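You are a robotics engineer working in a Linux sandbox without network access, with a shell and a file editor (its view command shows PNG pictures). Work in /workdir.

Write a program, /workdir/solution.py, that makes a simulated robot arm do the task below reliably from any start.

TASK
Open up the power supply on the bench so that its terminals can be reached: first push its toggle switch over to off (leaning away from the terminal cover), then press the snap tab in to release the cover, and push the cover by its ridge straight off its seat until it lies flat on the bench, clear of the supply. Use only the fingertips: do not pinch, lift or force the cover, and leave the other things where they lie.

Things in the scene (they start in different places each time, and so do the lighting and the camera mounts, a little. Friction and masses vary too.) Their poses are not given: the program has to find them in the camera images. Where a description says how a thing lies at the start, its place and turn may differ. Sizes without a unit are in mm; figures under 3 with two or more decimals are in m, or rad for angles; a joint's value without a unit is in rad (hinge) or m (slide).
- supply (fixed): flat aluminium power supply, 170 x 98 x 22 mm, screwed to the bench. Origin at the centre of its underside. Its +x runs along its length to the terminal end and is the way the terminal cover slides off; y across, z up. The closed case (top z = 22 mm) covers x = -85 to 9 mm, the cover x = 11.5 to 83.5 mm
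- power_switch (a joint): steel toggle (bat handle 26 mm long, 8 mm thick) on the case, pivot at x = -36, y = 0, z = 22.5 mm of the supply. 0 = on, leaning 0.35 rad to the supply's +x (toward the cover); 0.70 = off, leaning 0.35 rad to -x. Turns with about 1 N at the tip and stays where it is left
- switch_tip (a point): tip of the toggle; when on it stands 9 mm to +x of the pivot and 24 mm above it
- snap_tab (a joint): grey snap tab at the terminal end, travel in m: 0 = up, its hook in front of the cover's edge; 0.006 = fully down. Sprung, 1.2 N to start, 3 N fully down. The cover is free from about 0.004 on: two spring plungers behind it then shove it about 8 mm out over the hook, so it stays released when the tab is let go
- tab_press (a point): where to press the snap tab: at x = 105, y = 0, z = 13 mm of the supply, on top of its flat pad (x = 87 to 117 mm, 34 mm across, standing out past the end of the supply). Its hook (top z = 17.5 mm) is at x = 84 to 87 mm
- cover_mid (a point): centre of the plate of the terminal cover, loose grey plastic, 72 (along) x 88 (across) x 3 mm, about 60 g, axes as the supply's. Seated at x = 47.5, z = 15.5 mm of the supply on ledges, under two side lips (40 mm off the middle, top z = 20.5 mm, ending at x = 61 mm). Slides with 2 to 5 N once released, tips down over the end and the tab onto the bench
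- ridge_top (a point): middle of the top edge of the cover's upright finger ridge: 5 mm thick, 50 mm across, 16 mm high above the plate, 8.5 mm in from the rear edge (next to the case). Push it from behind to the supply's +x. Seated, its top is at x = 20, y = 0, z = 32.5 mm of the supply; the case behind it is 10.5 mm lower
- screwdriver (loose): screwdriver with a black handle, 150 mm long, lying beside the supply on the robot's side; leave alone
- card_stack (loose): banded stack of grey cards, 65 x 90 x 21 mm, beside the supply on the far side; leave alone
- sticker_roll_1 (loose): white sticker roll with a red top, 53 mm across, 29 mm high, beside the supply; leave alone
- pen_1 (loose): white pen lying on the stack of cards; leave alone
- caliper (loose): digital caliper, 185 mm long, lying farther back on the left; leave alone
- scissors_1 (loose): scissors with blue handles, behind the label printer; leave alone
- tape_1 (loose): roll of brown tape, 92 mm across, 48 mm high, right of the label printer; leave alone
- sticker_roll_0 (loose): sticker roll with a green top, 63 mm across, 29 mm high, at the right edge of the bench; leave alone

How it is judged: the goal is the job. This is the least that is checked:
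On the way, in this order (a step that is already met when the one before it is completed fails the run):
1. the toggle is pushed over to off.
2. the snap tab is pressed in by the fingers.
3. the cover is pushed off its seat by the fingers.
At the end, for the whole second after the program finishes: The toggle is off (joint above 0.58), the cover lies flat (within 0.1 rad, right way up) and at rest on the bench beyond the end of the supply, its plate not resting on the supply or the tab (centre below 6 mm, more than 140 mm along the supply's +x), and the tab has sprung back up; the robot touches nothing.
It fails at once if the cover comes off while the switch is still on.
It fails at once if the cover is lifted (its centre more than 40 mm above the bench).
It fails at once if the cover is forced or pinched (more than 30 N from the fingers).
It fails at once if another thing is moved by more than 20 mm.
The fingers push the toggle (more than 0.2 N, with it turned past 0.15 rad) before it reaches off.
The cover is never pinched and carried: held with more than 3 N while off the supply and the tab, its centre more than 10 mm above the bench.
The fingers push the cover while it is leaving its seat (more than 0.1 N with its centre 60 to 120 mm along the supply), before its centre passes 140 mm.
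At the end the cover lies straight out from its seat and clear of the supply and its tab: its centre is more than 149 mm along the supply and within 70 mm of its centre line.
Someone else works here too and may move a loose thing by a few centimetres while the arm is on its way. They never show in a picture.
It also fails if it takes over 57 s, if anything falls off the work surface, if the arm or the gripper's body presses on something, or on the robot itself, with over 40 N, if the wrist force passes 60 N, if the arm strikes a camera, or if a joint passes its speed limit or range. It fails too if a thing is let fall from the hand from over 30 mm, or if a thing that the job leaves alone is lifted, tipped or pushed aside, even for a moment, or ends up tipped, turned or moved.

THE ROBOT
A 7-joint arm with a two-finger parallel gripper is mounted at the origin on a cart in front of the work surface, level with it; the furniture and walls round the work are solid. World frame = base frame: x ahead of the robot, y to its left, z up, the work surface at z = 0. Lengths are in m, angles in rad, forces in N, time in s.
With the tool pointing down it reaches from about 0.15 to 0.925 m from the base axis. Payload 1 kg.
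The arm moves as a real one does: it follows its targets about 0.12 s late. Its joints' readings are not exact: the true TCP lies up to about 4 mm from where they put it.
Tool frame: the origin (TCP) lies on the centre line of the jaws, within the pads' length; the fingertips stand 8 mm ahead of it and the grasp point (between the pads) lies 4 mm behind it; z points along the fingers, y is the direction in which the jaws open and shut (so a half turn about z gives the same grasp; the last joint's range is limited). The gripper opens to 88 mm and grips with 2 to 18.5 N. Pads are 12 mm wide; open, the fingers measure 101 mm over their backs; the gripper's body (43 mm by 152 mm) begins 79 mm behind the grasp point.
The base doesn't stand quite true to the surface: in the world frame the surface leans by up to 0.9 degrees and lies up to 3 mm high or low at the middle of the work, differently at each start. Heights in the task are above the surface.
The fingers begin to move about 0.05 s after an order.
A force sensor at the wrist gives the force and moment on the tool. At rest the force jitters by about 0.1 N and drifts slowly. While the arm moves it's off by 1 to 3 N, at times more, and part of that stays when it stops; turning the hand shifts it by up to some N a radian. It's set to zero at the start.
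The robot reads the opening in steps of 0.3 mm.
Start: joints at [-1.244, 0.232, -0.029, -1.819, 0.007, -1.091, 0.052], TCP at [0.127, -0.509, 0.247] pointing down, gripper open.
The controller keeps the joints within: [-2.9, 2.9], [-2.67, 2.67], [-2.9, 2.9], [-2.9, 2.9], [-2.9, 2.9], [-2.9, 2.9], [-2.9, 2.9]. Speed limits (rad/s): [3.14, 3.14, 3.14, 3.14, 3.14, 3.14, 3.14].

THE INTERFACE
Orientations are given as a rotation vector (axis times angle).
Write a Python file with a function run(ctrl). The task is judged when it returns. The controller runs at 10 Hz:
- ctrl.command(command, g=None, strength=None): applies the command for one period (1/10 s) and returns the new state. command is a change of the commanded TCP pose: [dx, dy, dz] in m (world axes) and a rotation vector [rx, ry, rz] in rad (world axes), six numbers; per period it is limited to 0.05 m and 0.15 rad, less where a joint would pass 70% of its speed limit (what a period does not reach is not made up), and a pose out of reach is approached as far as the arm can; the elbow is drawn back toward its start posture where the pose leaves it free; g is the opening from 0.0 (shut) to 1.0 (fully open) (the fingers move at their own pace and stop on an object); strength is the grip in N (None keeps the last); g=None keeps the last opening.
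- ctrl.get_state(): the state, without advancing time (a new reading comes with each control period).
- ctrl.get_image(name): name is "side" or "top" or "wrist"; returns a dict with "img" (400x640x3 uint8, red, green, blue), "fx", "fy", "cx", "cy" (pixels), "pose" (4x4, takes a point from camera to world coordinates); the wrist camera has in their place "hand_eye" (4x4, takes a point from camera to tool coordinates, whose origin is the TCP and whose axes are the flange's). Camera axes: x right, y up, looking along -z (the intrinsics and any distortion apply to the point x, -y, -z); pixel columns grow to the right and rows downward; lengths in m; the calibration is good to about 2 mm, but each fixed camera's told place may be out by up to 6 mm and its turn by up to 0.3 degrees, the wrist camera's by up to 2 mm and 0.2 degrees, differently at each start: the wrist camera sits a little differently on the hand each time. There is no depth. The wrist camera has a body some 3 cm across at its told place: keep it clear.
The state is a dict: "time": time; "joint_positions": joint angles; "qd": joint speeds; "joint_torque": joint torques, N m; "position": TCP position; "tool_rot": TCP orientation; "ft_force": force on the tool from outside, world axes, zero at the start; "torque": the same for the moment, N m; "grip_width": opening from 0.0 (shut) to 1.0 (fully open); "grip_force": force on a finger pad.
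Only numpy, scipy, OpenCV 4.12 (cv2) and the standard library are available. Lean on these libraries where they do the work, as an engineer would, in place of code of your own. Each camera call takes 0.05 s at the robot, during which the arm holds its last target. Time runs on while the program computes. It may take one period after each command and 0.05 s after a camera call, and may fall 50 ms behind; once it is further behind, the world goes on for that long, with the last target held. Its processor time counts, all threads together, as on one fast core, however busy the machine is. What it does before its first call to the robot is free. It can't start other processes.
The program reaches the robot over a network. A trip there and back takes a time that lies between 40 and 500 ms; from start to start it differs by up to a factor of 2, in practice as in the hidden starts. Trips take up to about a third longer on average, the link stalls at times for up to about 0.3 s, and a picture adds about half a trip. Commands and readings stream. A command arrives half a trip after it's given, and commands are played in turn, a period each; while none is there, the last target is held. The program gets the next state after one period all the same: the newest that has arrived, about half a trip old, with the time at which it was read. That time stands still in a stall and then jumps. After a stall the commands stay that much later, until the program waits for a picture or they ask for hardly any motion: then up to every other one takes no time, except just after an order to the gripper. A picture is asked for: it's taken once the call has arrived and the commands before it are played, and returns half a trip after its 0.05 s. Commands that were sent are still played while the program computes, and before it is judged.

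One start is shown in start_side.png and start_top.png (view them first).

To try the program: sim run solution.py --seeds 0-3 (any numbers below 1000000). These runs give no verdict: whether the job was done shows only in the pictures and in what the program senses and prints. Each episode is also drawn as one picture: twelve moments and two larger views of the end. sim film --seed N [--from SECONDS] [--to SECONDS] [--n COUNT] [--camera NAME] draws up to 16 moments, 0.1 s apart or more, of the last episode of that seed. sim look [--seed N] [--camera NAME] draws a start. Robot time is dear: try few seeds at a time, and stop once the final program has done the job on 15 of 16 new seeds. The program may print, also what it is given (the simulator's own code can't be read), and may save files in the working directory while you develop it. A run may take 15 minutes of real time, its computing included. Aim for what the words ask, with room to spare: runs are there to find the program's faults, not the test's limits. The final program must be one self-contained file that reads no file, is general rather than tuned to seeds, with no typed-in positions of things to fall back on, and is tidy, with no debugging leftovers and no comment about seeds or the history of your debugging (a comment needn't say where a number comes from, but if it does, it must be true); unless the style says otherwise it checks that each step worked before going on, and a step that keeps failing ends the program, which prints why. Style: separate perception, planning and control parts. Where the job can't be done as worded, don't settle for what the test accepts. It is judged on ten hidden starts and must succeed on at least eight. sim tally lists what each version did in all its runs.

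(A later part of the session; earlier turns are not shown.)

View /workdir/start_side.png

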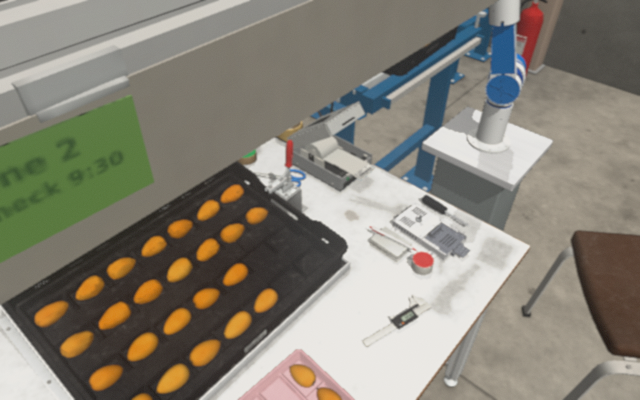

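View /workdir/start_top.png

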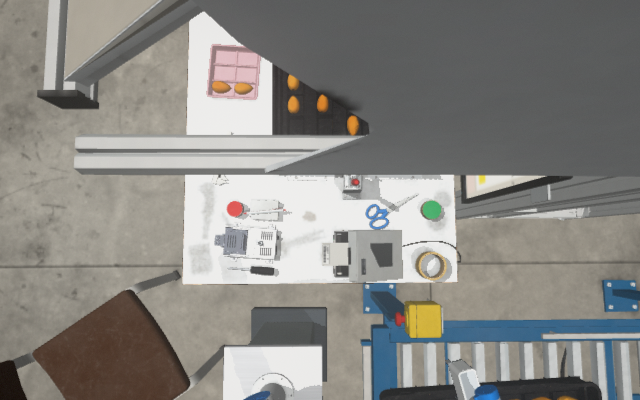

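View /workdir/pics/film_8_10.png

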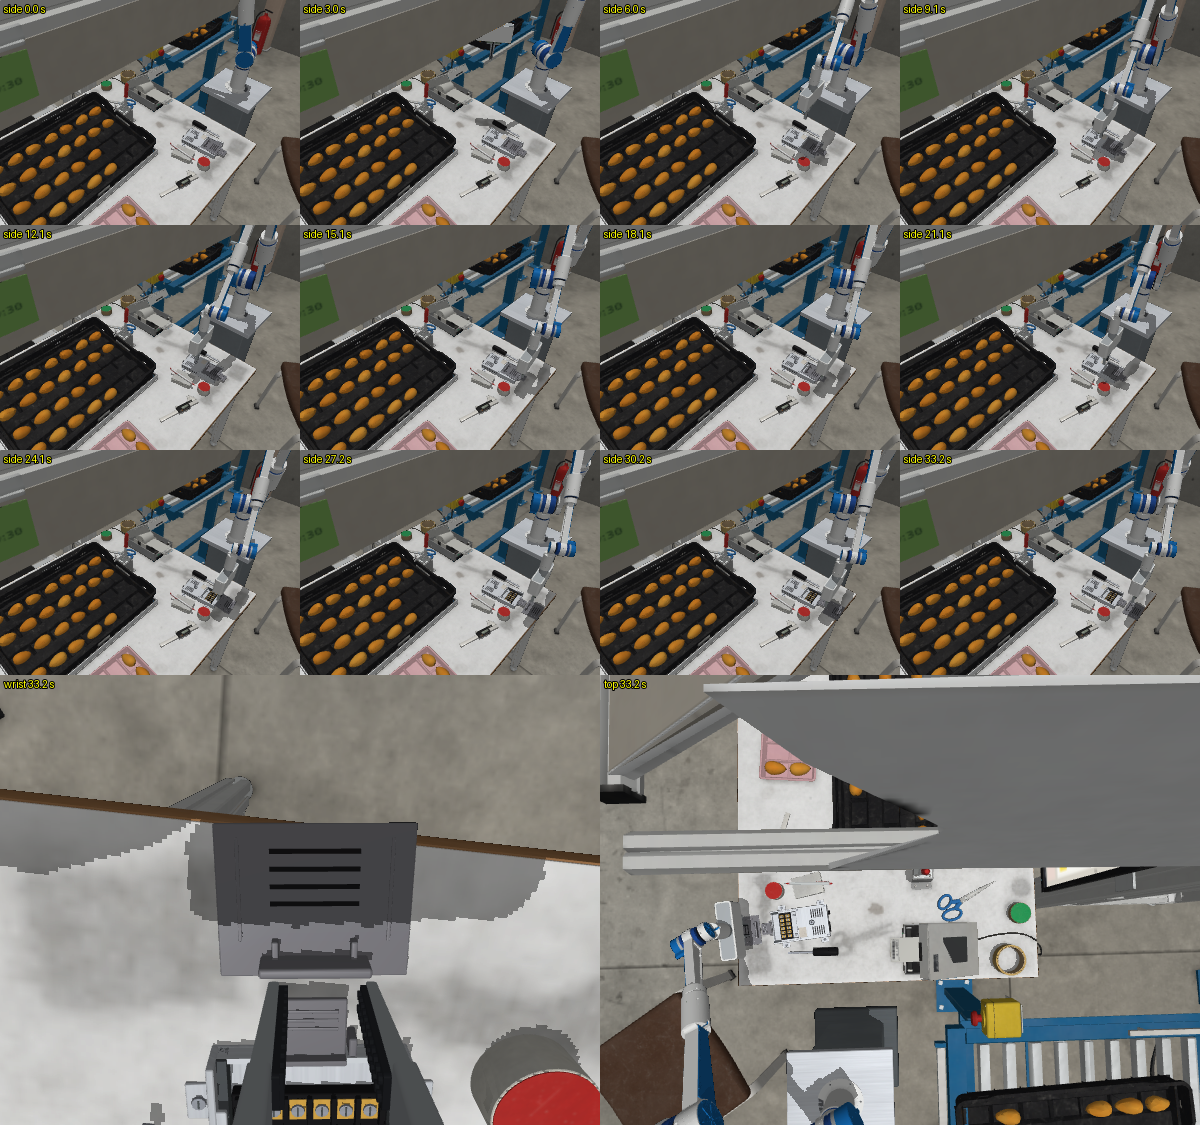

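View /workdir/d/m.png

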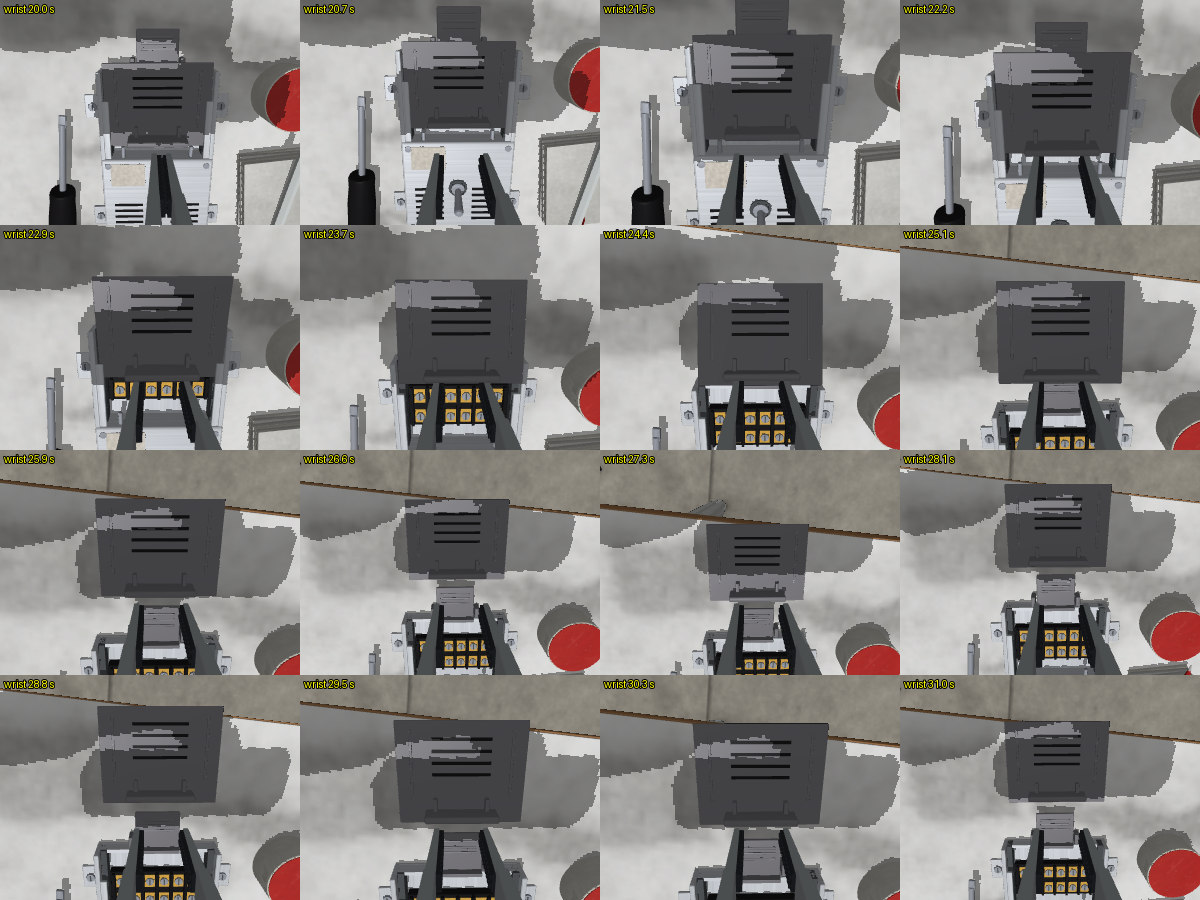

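```bash
cd /workdir; sim run solution.py --seeds 1000-1007
```

```text
seed 1000: ran (34.84 s, 0.51 s of it while the program computed)
  peaks (forces smoothed over 0.04 s; joint_speed as a share of its limit): {'wrist_N': 9.36, 'joint_speed': 0.28}
  printed:
    Toggle off: end stop felt 2.2 mm from where it was expected
    Cover released: centre (55.7, 0.5, 18.8) mm, turned -0.01 rad, tilted 0.06 rad; height error -1.0 mm
    Cover pushed: centre (155.9, 1.3, 1.3) mm, turned 0.00 rad, tilted 0.01 rad
    Cover pushed: centre (162.3, 1.5, 1.4) mm, turned 0.00 rad, tilted 0.01 rad
    Done: the supply is off and its cover lies on the bench
seed 1001: ran (35.14 s, 0.45 s of it while the program computed)
  peaks (forces smoothed over 0.04 s; joint_speed as a share of its limit): {'wrist_N': 11.35, 'joint_speed': 0.3}
  printed:
    Toggle off: end stop felt 1.0 mm from where it was expected
    Cover released: centre (55.6, 0.7, 18.1) mm, turned 0.00 rad, tilted 0.03 rad; height error +0.9 mm
    Cover pushed: centre (155.7, 0.7, 2.5) mm, turned -0.00 rad, tilted 0.04 rad
    Cover pushed: centre (160.5, 0.7, 3.4) mm, turned 0.01 rad, tilted 0.02 rad
    Done: the supply is off and its cover lies on the bench
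seed 1002: ran (36.21 s, 0.52 s of it while the program computed)
  peaks (forces smoothed over 0.04 s; joint_speed as a share of its limit): {'wrist_N': 11.61, 'joint_speed': 0.31}
  printed:
    Toggle off: end stop felt 2.1 mm from where it was expected
    Cover released: centre (55.9, 0.4, 17.0) mm, turned 0.00 rad, tilted 0.01 rad; height error -1.6 mm
    Cover pushed: centre (156.7, 1.4, 2.7) mm, turned 0.00 rad, tilted 0.00 rad
    Cover pushed: centre (161.5, 1.2, 1.9) mm, turned -0.00 rad, tilted 0.02 rad
    Done: the supply is off and its cover lies on the bench
seed 1003: ran (34.67 s, 0.5 s of it while the program computed)
  peaks (forces smoothed over 0.04 s; joint_speed as a share of its limit): {'wrist_N': 10.63, 'joint_speed': 0.3}
  printed:
    Toggle off: end stop felt 0.8 mm from where it was expected
    Cover released: centre (55.5, -0.0, 18.4) mm, turned -0.00 rad, tilted 0.01 rad; height error +1.3 mm
    Cover pushed: centre (156.1, 0.2, 3.3) mm, turned -0.00 rad, tilted 0.03 rad
    Cover pushed: centre (160.2, -0.0, 2.9) mm, turned 0.00 rad, tilted 0.02 rad
    Done: the supply is off and its cover lies on the bench
seed 1004: ran (37.34 s, 0.63 s of it while the program computed)
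  peaks (forces smoothed over 0.04 s; joint_speed as a share of its limit): {'wrist_N': 11.54, 'joint_speed': 0.31}
  printed:
    Toggle off: end stop felt 1.3 mm from where it was expected
    Cover released: centre (55.0, 0.5, 16.1) mm, turned -0.00 rad, tilted 0.04 rad; height error -0.8 mm
    Cover pushed: centre (156.4, 1.2, 3.2) mm, turned 0.00 rad, tilted 0.01 rad
    Cover pushed: centre (160.4, 0.9, 2.8) mm, turned -0.00 rad, tilted 0.04 rad
    Done: the supply is off and its cover lies on the bench
seed 1005: ran (37.58 s, 0.54 s of it while the program computed)
  peaks (forces smoothed over 0.04 s; joint_speed as a share of its limit): {'wrist_N': 11.88, 'joint_speed': 0.31}
  printed:
    Toggle off: end stop felt 4.0 mm from where it was expected
    Cover released: centre (55.2, 0.5, 17.8) mm, turned -0.01 rad, tilted 0.04 rad; height error -0.0 mm
    Cover pushed: centre (156.8, 1.4, 4.2) mm, turned -0.01 rad, tilted 0.02 rad
    Cover pushed: centre (163.3, 1.5, 4.0) mm, turned -0.00 rad, tilted 0.02 rad
    Done: the supply is off and its cover lies on the bench
seed 1006: ran (33.72 s, 0.55 s of it while the program computed)
  peaks (forces smoothed over 0.04 s; joint_speed as a share of its limit): {'wrist_N': 10.16, 'joint_speed': 0.29}
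  printed:
    Toggle off: end stop felt 2.8 mm from where it was expected
    Cover released: centre (55.5, 0.7, 18.2) mm, turned -0.00 rad, tilted 0.03 rad; height error +3.3 mm
    Cover pushed: centre (155.2, 1.2, 3.9) mm, turned -0.01 rad, tilted 0.02 rad
    Cover pushed: centre (162.8, 0.9, 4.5) mm, turned -0.00 rad, tilted 0.01 rad
    Done: the supply is off and its cover lies on the bench
seed 1007: ran (36.33 s, 0.57 s of it while the program computed)
  peaks (forces smoothed over 0.04 s; joint_speed as a share of its limit): {'wrist_N': 8.66, 'joint_speed': 0.29}
  printed:
    Toggle off: end stop felt 3.1 mm from where it was expected
    Cover released: centre (55.5, 0.5, 17.8) mm, turned -0.01 rad, tilted 0.03 rad; height error +0.8 mm
    Cover pushed: centre (157.0, 1.9, 4.0) mm, turned -0.01 rad, tilted 0.04 rad
    Cover pushed: centre (162.8, 1.2, 2.7) mm, turned -0.01 rad, tilted 0.03 rad
    Done: the supply is off and its cover lies on the bench
seed 1000 drawn, picture: /workdir/pics/film_17_1000.png
seed 1001 drawn, picture: /workdir/pics/film_17_1001.png
seed 1002 drawn, picture: /workdir/pics/film_17_1002.png
seed 1003 drawn, picture: /workdir/pics/film_17_1003.png
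seed 1004 drawn, picture: /workdir/pics/film_17_1004.png
seed 1005 drawn, picture: /workdir/pics/film_17_1005.png
seed 1006 drawn, picture: /workdir/pics/film_17_1006.png
seed 1007 drawn, picture: /workdir/pics/film_17_1007.png
8 run
```

```bash
cd /workdir; cat > chk.py <<'E'
import sys,subprocess,re,glob,cv2,numpy as np
rows=[]
for a in sys.argv[1:]:
    s,t=a.split(':');t=float(t)
    e=cv2.imread(sorted(glob.glob(f'pics/film_*_{s}.png'),key=lambda f:int(f.split('_')[1]))[0])
    o=subprocess.run(f'sim film --seed {s} --from {t*.6:.1f} --to {t*.6+1.2:.1f} --n 4 --camera wrist',shell=True,capture_output=True,text=True).stdout
    f=cv2.imread(re.search(r'/workdir\S*png',o)[0])
    if f.shape[1]<3*f.shape[0]: h=f.shape[0]//2;f=np.hstack([f[:h],f[h:2*h]])
    rows.append(np.hstack([cv2.resize(f,(1280,240),interpolation=cv2.INTER_AREA),cv2.resize(e[675:],(640,240),interpolation=cv2.INTER_AREA)]))
cv2.imwrite('d/m.png',np.vstack(rows))
E
python3 chk.py 1000:34.84 1001:35.14 1002:36.21 1003:34.67 1004:37.34 1005:37.58 1006:33.72 1007:36.33
```

View /workdir/d/m.png

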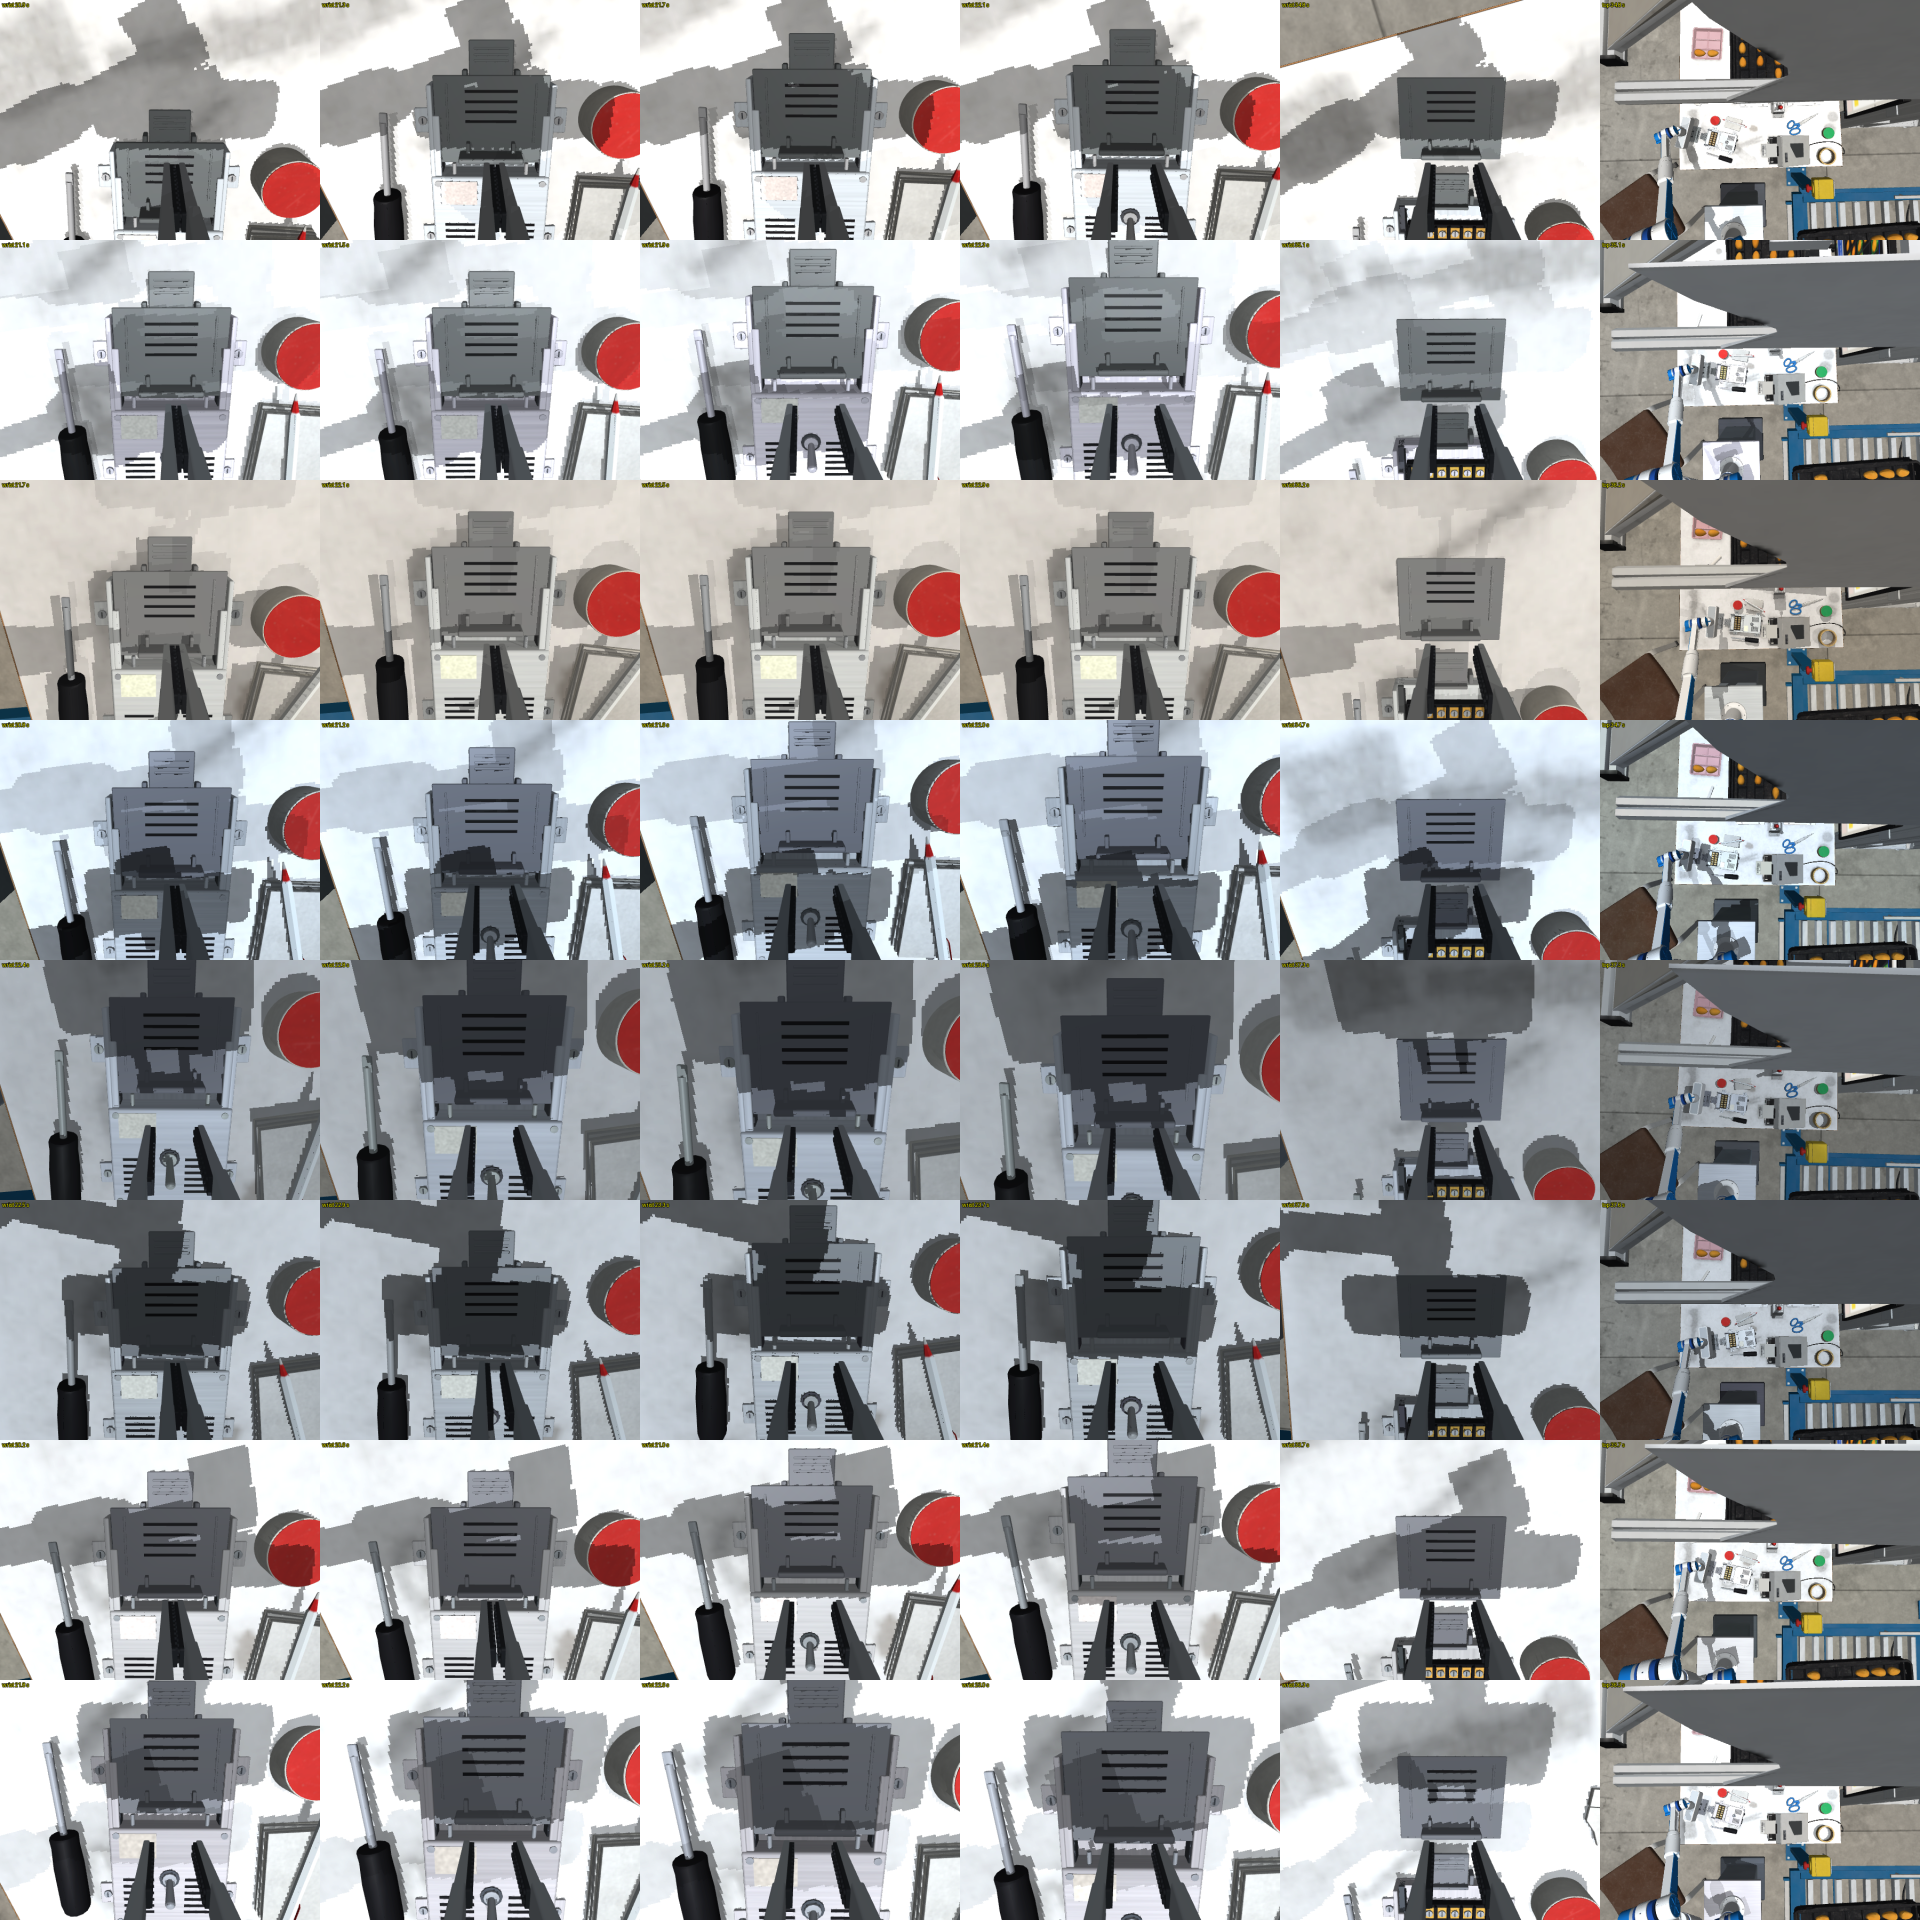

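```bash
cd /workdir; sim run solution.py --seeds 1008-1015 | tee d/r2.txt; sed -i 's/t\*.6+1.2/t*.6+1.8/' chk.py; python3 chk.py $(sed -nE 's/^seed ([0-9]+): ran \(([0-9.]+) s.*/\1:\2/p' d/r2.txt) 1000:36.2 1002:38; sim tally
```

View /workdir/d/m.png

```text
seed 1008: ran (37.08 s, 0.51 s of it while the program computed)
  peaks (forces smoothed over 0.04 s; joint_speed as a share of its limit): {'wrist_N': 12.61, 'joint_speed': 0.33}
  printed:
    Toggle off: end stop felt 2.9 mm from where it was expected
    Cover released: centre (55.6, 0.4, 17.0) mm, turned -0.00 rad, tilted 0.02 rad; height error -1.1 mm
    Cover pushed: centre (156.5, 1.1, 2.7) mm, turned -0.00 rad, tilted 0.01 rad
    Cover pushed: centre (162.0, 0.8, 2.8) mm, turned -0.00 rad, tilted 0.02 rad
    Done: the supply is off and its cover lies on the bench
seed 1009: ran (32.99 s, 0.52 s of it while the program computed)
  peaks (forces smoothed over 0.04 s; joint_speed as a share of its limit): {'wrist_N': 9.3, 'joint_speed': 0.29}
  printed:
    Toggle off: end stop felt 0.9 mm from where it was expected
    Cover released: centre (55.5, 0.5, 17.6) mm, turned 0.00 rad, tilted 0.01 rad; height error +1.7 mm
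    Cover pushed: centre (156.1, 1.1, 3.8) mm, turned -0.00 rad, tilted 0.02 rad
    Cover pushed: centre (160.6, 1.0, 4.6) mm, turned -0.00 rad, tilted 0.02 rad
    Done: the supply is off and its cover lies on the bench
seed 1010: ran (36.81 s, 0.52 s of it while the program computed)
  peaks (forces smoothed over 0.04 s; joint_speed as a share of its limit): {'wrist_N': 9.9, 'joint_speed': 0.33}
  printed:
    Toggle off: end stop felt 1.2 mm from where it was expected
    Cover released: centre (55.4, 0.7, 17.3) mm, turned 0.00 rad, tilted 0.02 rad; height error +1.4 mm
    Cover pushed: centre (156.5, 1.7, 2.5) mm, turned 0.00 rad, tilted 0.00 rad
    Cover pushed: centre (161.6, 1.3, 3.3) mm, turned -0.00 rad, tilted 0.03 rad
    Done: the supply is off and its cover lies on the bench
seed 1011: ran (32.62 s, 0.5 s of it while the program computed)
  peaks (forces smoothed over 0.04 s; joint_speed as a share of its limit): {'wrist_N': 10.67, 'joint_speed': 0.28}
  printed:
    Toggle off: end stop felt 1.8 mm from where it was expected
    Cover released: centre (55.4, 0.9, 18.1) mm, turned 0.01 rad, tilted 0.05 rad; height error +2.1 mm
    Cover pushed: centre (155.9, 1.6, 4.3) mm, turned 0.01 rad, tilted 0.04 rad
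    Cover pushed: centre (160.9, 1.5, 4.4) mm, turned 0.01 rad, tilted 0.05 rad
    Done: the supply is off and its cover lies on the bench
seed 1012: ran (34.6 s, 0.53 s of it while the program computed)
  peaks (forces smoothed over 0.04 s; joint_speed as a share of its limit): {'wrist_N': 10.18, 'joint_speed': 0.32}
  printed:
    Toggle off: end stop felt 1.4 mm from where it was expected
    Cover released: centre (54.9, 0.2, 17.0) mm, turned 0.00 rad, tilted 0.02 rad; height error +0.5 mm
    Cover pushed: centre (155.5, 0.7, 2.7) mm, turned -0.00 rad, tilted 0.03 rad
    Cover pushed: centre (161.1, 0.9, 4.0) mm, turned -0.01 rad, tilted 0.05 rad
    Done: the supply is off and its cover lies on the bench
seed 1013: ran (34.84 s, 0.53 s of it while the program computed)
  peaks (forces smoothed over 0.04 s; joint_speed as a share of its limit): {'wrist_N': 10.5, 'joint_speed': 0.28}
  printed:
    Toggle off: end stop felt 2.0 mm from where it was expected
    Cover released: centre (55.7, 1.0, 18.4) mm, turned -0.02 rad, tilted 0.08 rad; height error +0.7 mm
    Cover pushed: centre (156.1, 1.2, 3.7) mm, turned 0.00 rad, tilted 0.00 rad
    Cover pushed: centre (161.2, 0.9, 3.3) mm, turned -0.01 rad, tilted 0.04 rad
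    Done: the supply is off and its cover lies on the bench
seed 1014: ran (34.56 s, 0.48 s of it while the program computed)
  peaks (forces smoothed over 0.04 s; joint_speed as a share of its limit): {'wrist_N': 11.73, 'joint_speed': 0.33}
  printed:
    Toggle off: end stop felt 1.2 mm from where it was expected
    Cover released: centre (55.4, 0.2, 16.0) mm, turned 0.00 rad, tilted 0.02 rad; height error -0.7 mm
    Cover pushed: centre (156.4, 1.2, 2.9) mm, turned 0.01 rad, tilted 0.03 rad
    Cover pushed: centre (160.9, 0.9, 1.2) mm, turned 0.00 rad, tilted 0.03 rad
    Done: the supply is off and its cover lies on the bench
seed 1015: ran (33.87 s, 0.6 s of it while the program computed)
  peaks (forces smoothed over 0.04 s; joint_speed as a share of its limit): {'wrist_N': 9.3, 'joint_speed': 0.28}
  printed:
    Toggle off: end stop felt 1.5 mm from where it was expected
    Cover released: centre (55.8, 1.1, 18.6) mm, turned -0.00 rad, tilted 0.06 rad; height error +1.6 mm
    Cover pushed: centre (155.8, 1.0, 3.8) mm, turned -0.00 rad, tilted 0.05 rad
    Cover pushed: centre (161.3, 1.4, 4.8) mm, turned -0.01 rad, tilted 0.02 rad
    Done: the supply is off and its cover lies on the bench
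seed 1008 drawn, picture: /workdir/pics/film_25_1008.png
seed 1009 drawn, picture: /workdir/pics/film_25_1009.png
seed 1010 drawn, picture: /workdir/pics/film_25_1010.png
seed 1011 drawn, picture: /workdir/pics/film_25_1011.png
seed 1012 drawn, picture: /workdir/pics/film_25_1012.png
seed 1013 drawn, picture: /workdir/pics/film_25_1013.png
seed 1014 drawn, picture: /workdir/pics/film_25_1014.png
seed 1015 drawn, picture: /workdir/pics/film_25_1015.png
8 run
version 1, p0.py: 1 runs, on seeds 0; peak wrist force 0 N, highest fall 0 mm, largest shift of a thing to be left alone 0 mm
version 2, p1.py: 1 runs, on seeds 0; peak wrist force 0 N, highest fall 0 mm, largest shift of a thing to be left alone 0 mm
version 3, dev.py: 1 runs, on seeds 0; peak wrist force 11 N, highest fall 1 mm, largest shift of a thing to be left alone 0 mm
version 4, dev.py: 4 runs, on seeds 2,9,11,20; peak wrist force 10 N, highest fall 1 mm, largest shift of a thing to be left alone 0 mm
version 5, solution.py as it stands: 18 runs, on seeds 1,10,1000-1015; peak wrist force 13 N, highest fall 2 mm, largest shift of a thing to be left alone 0 mm
```

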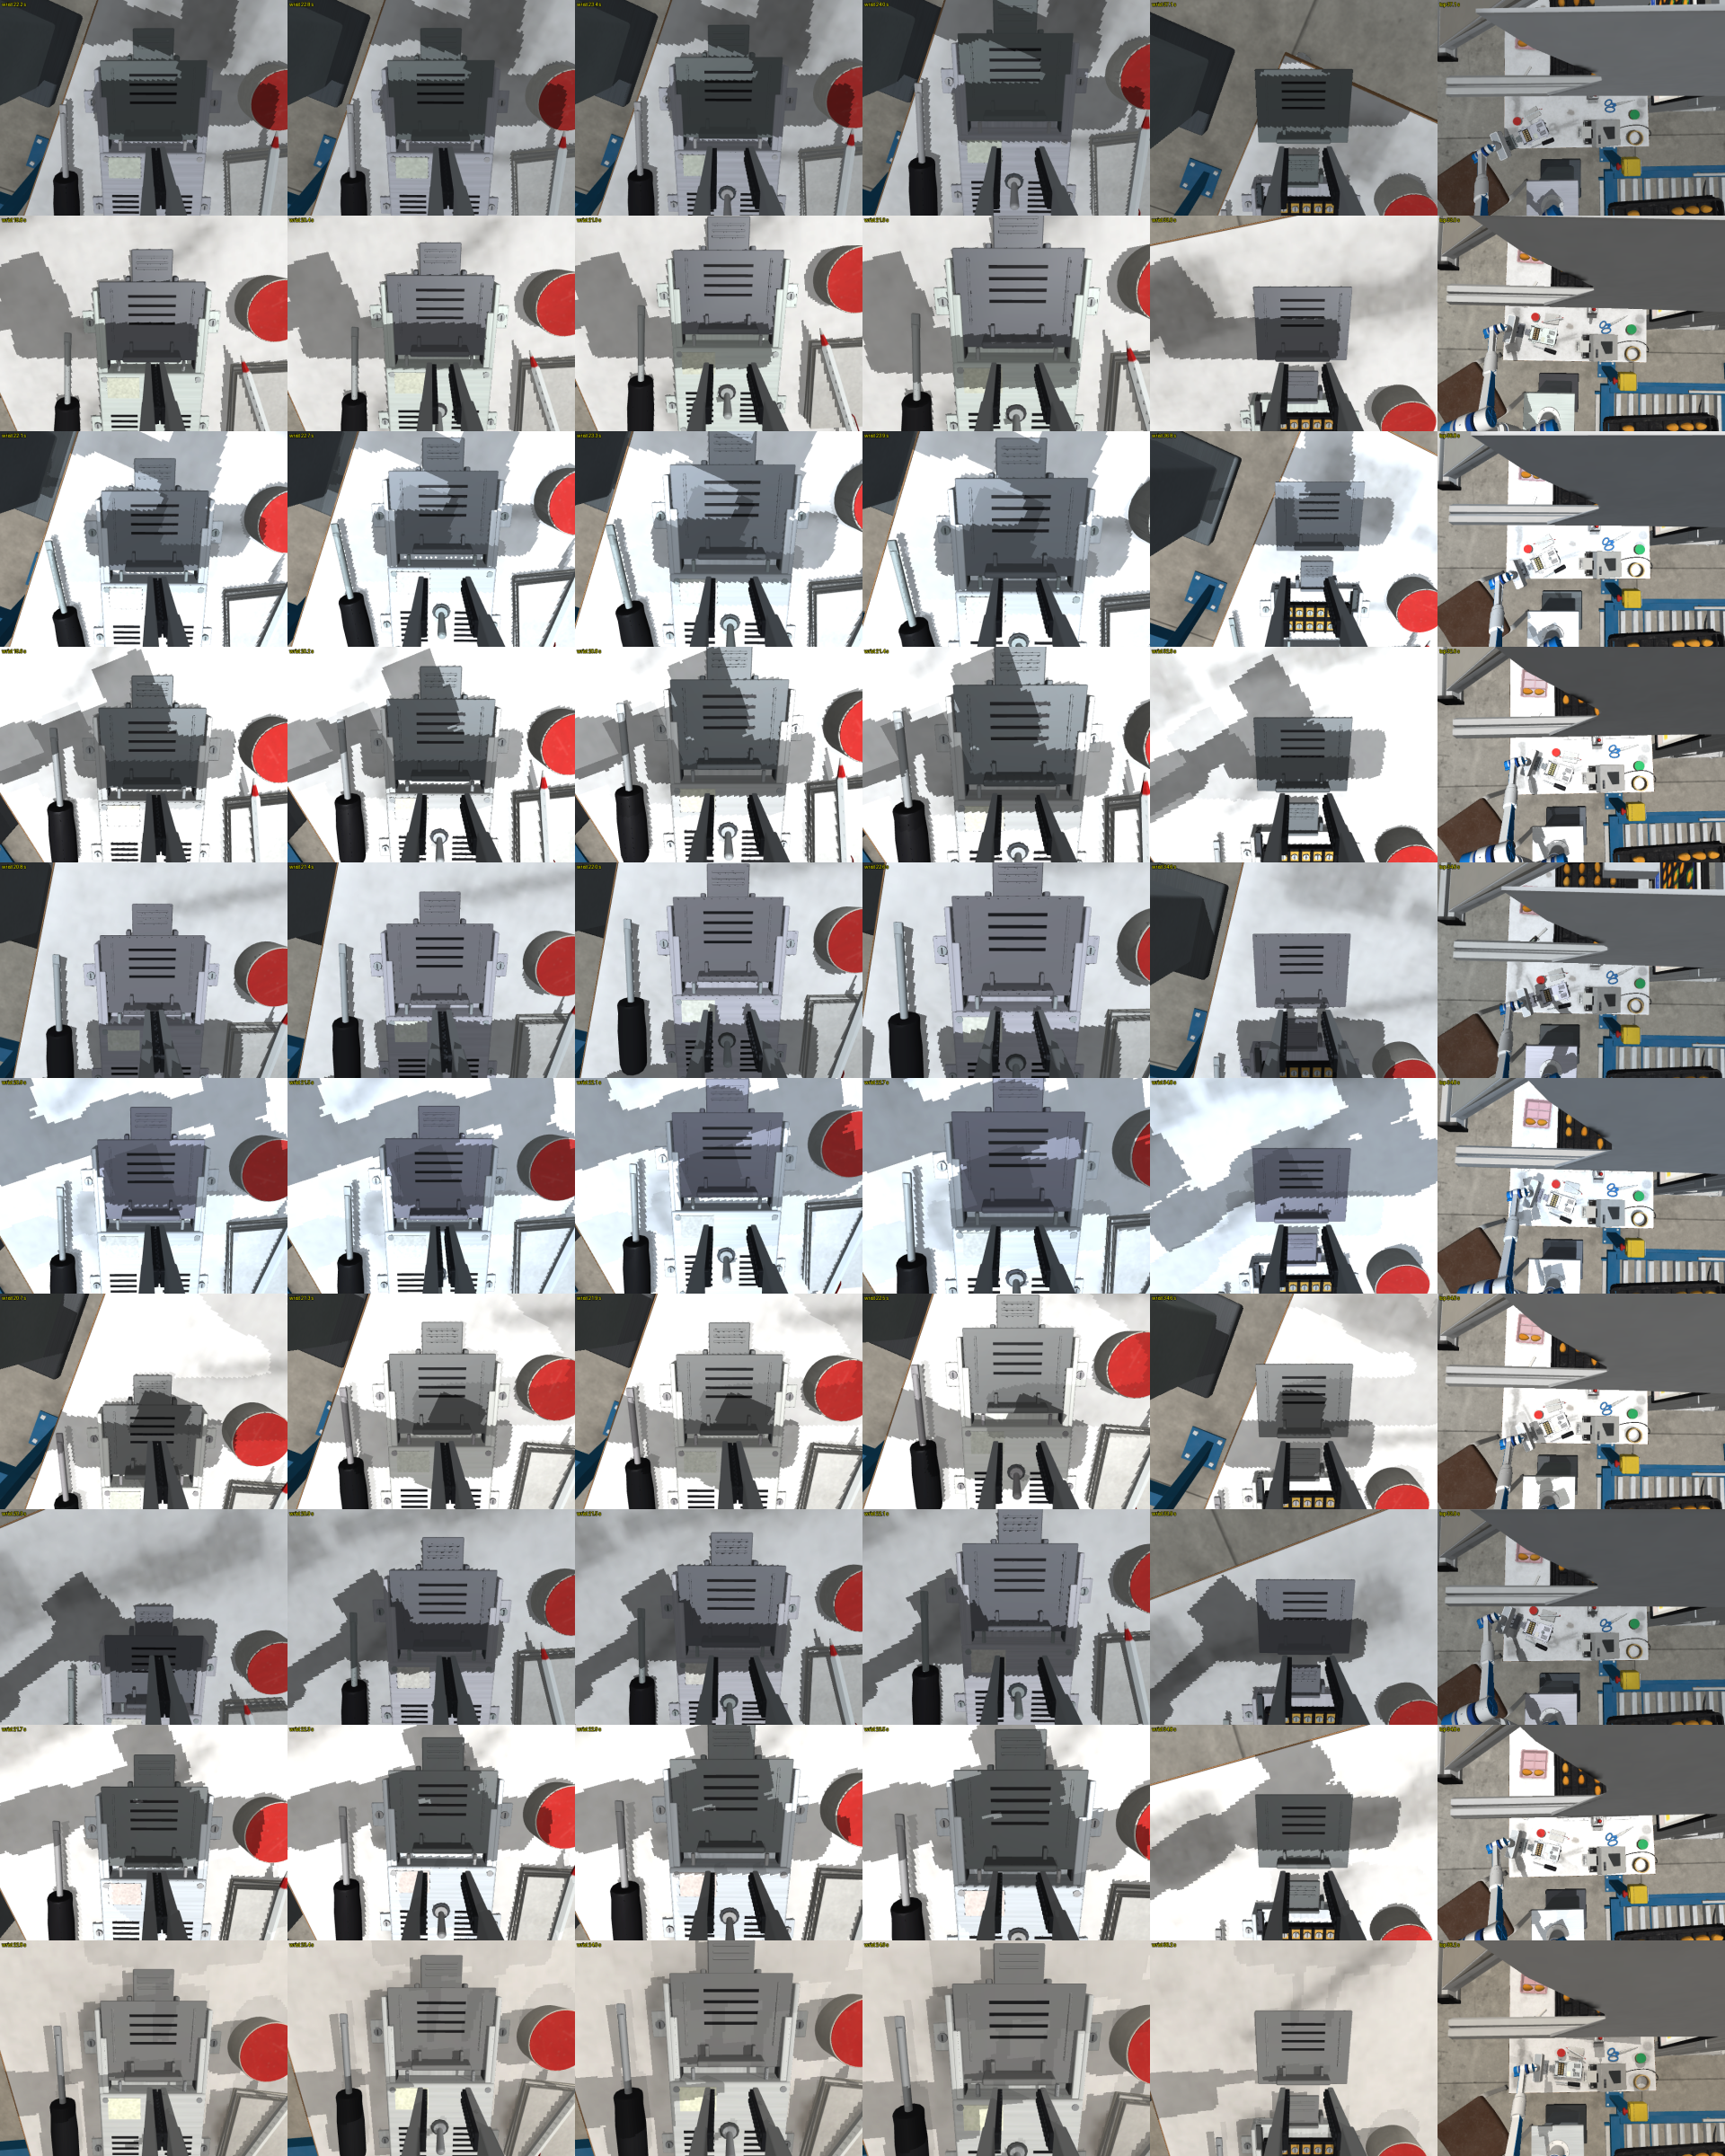

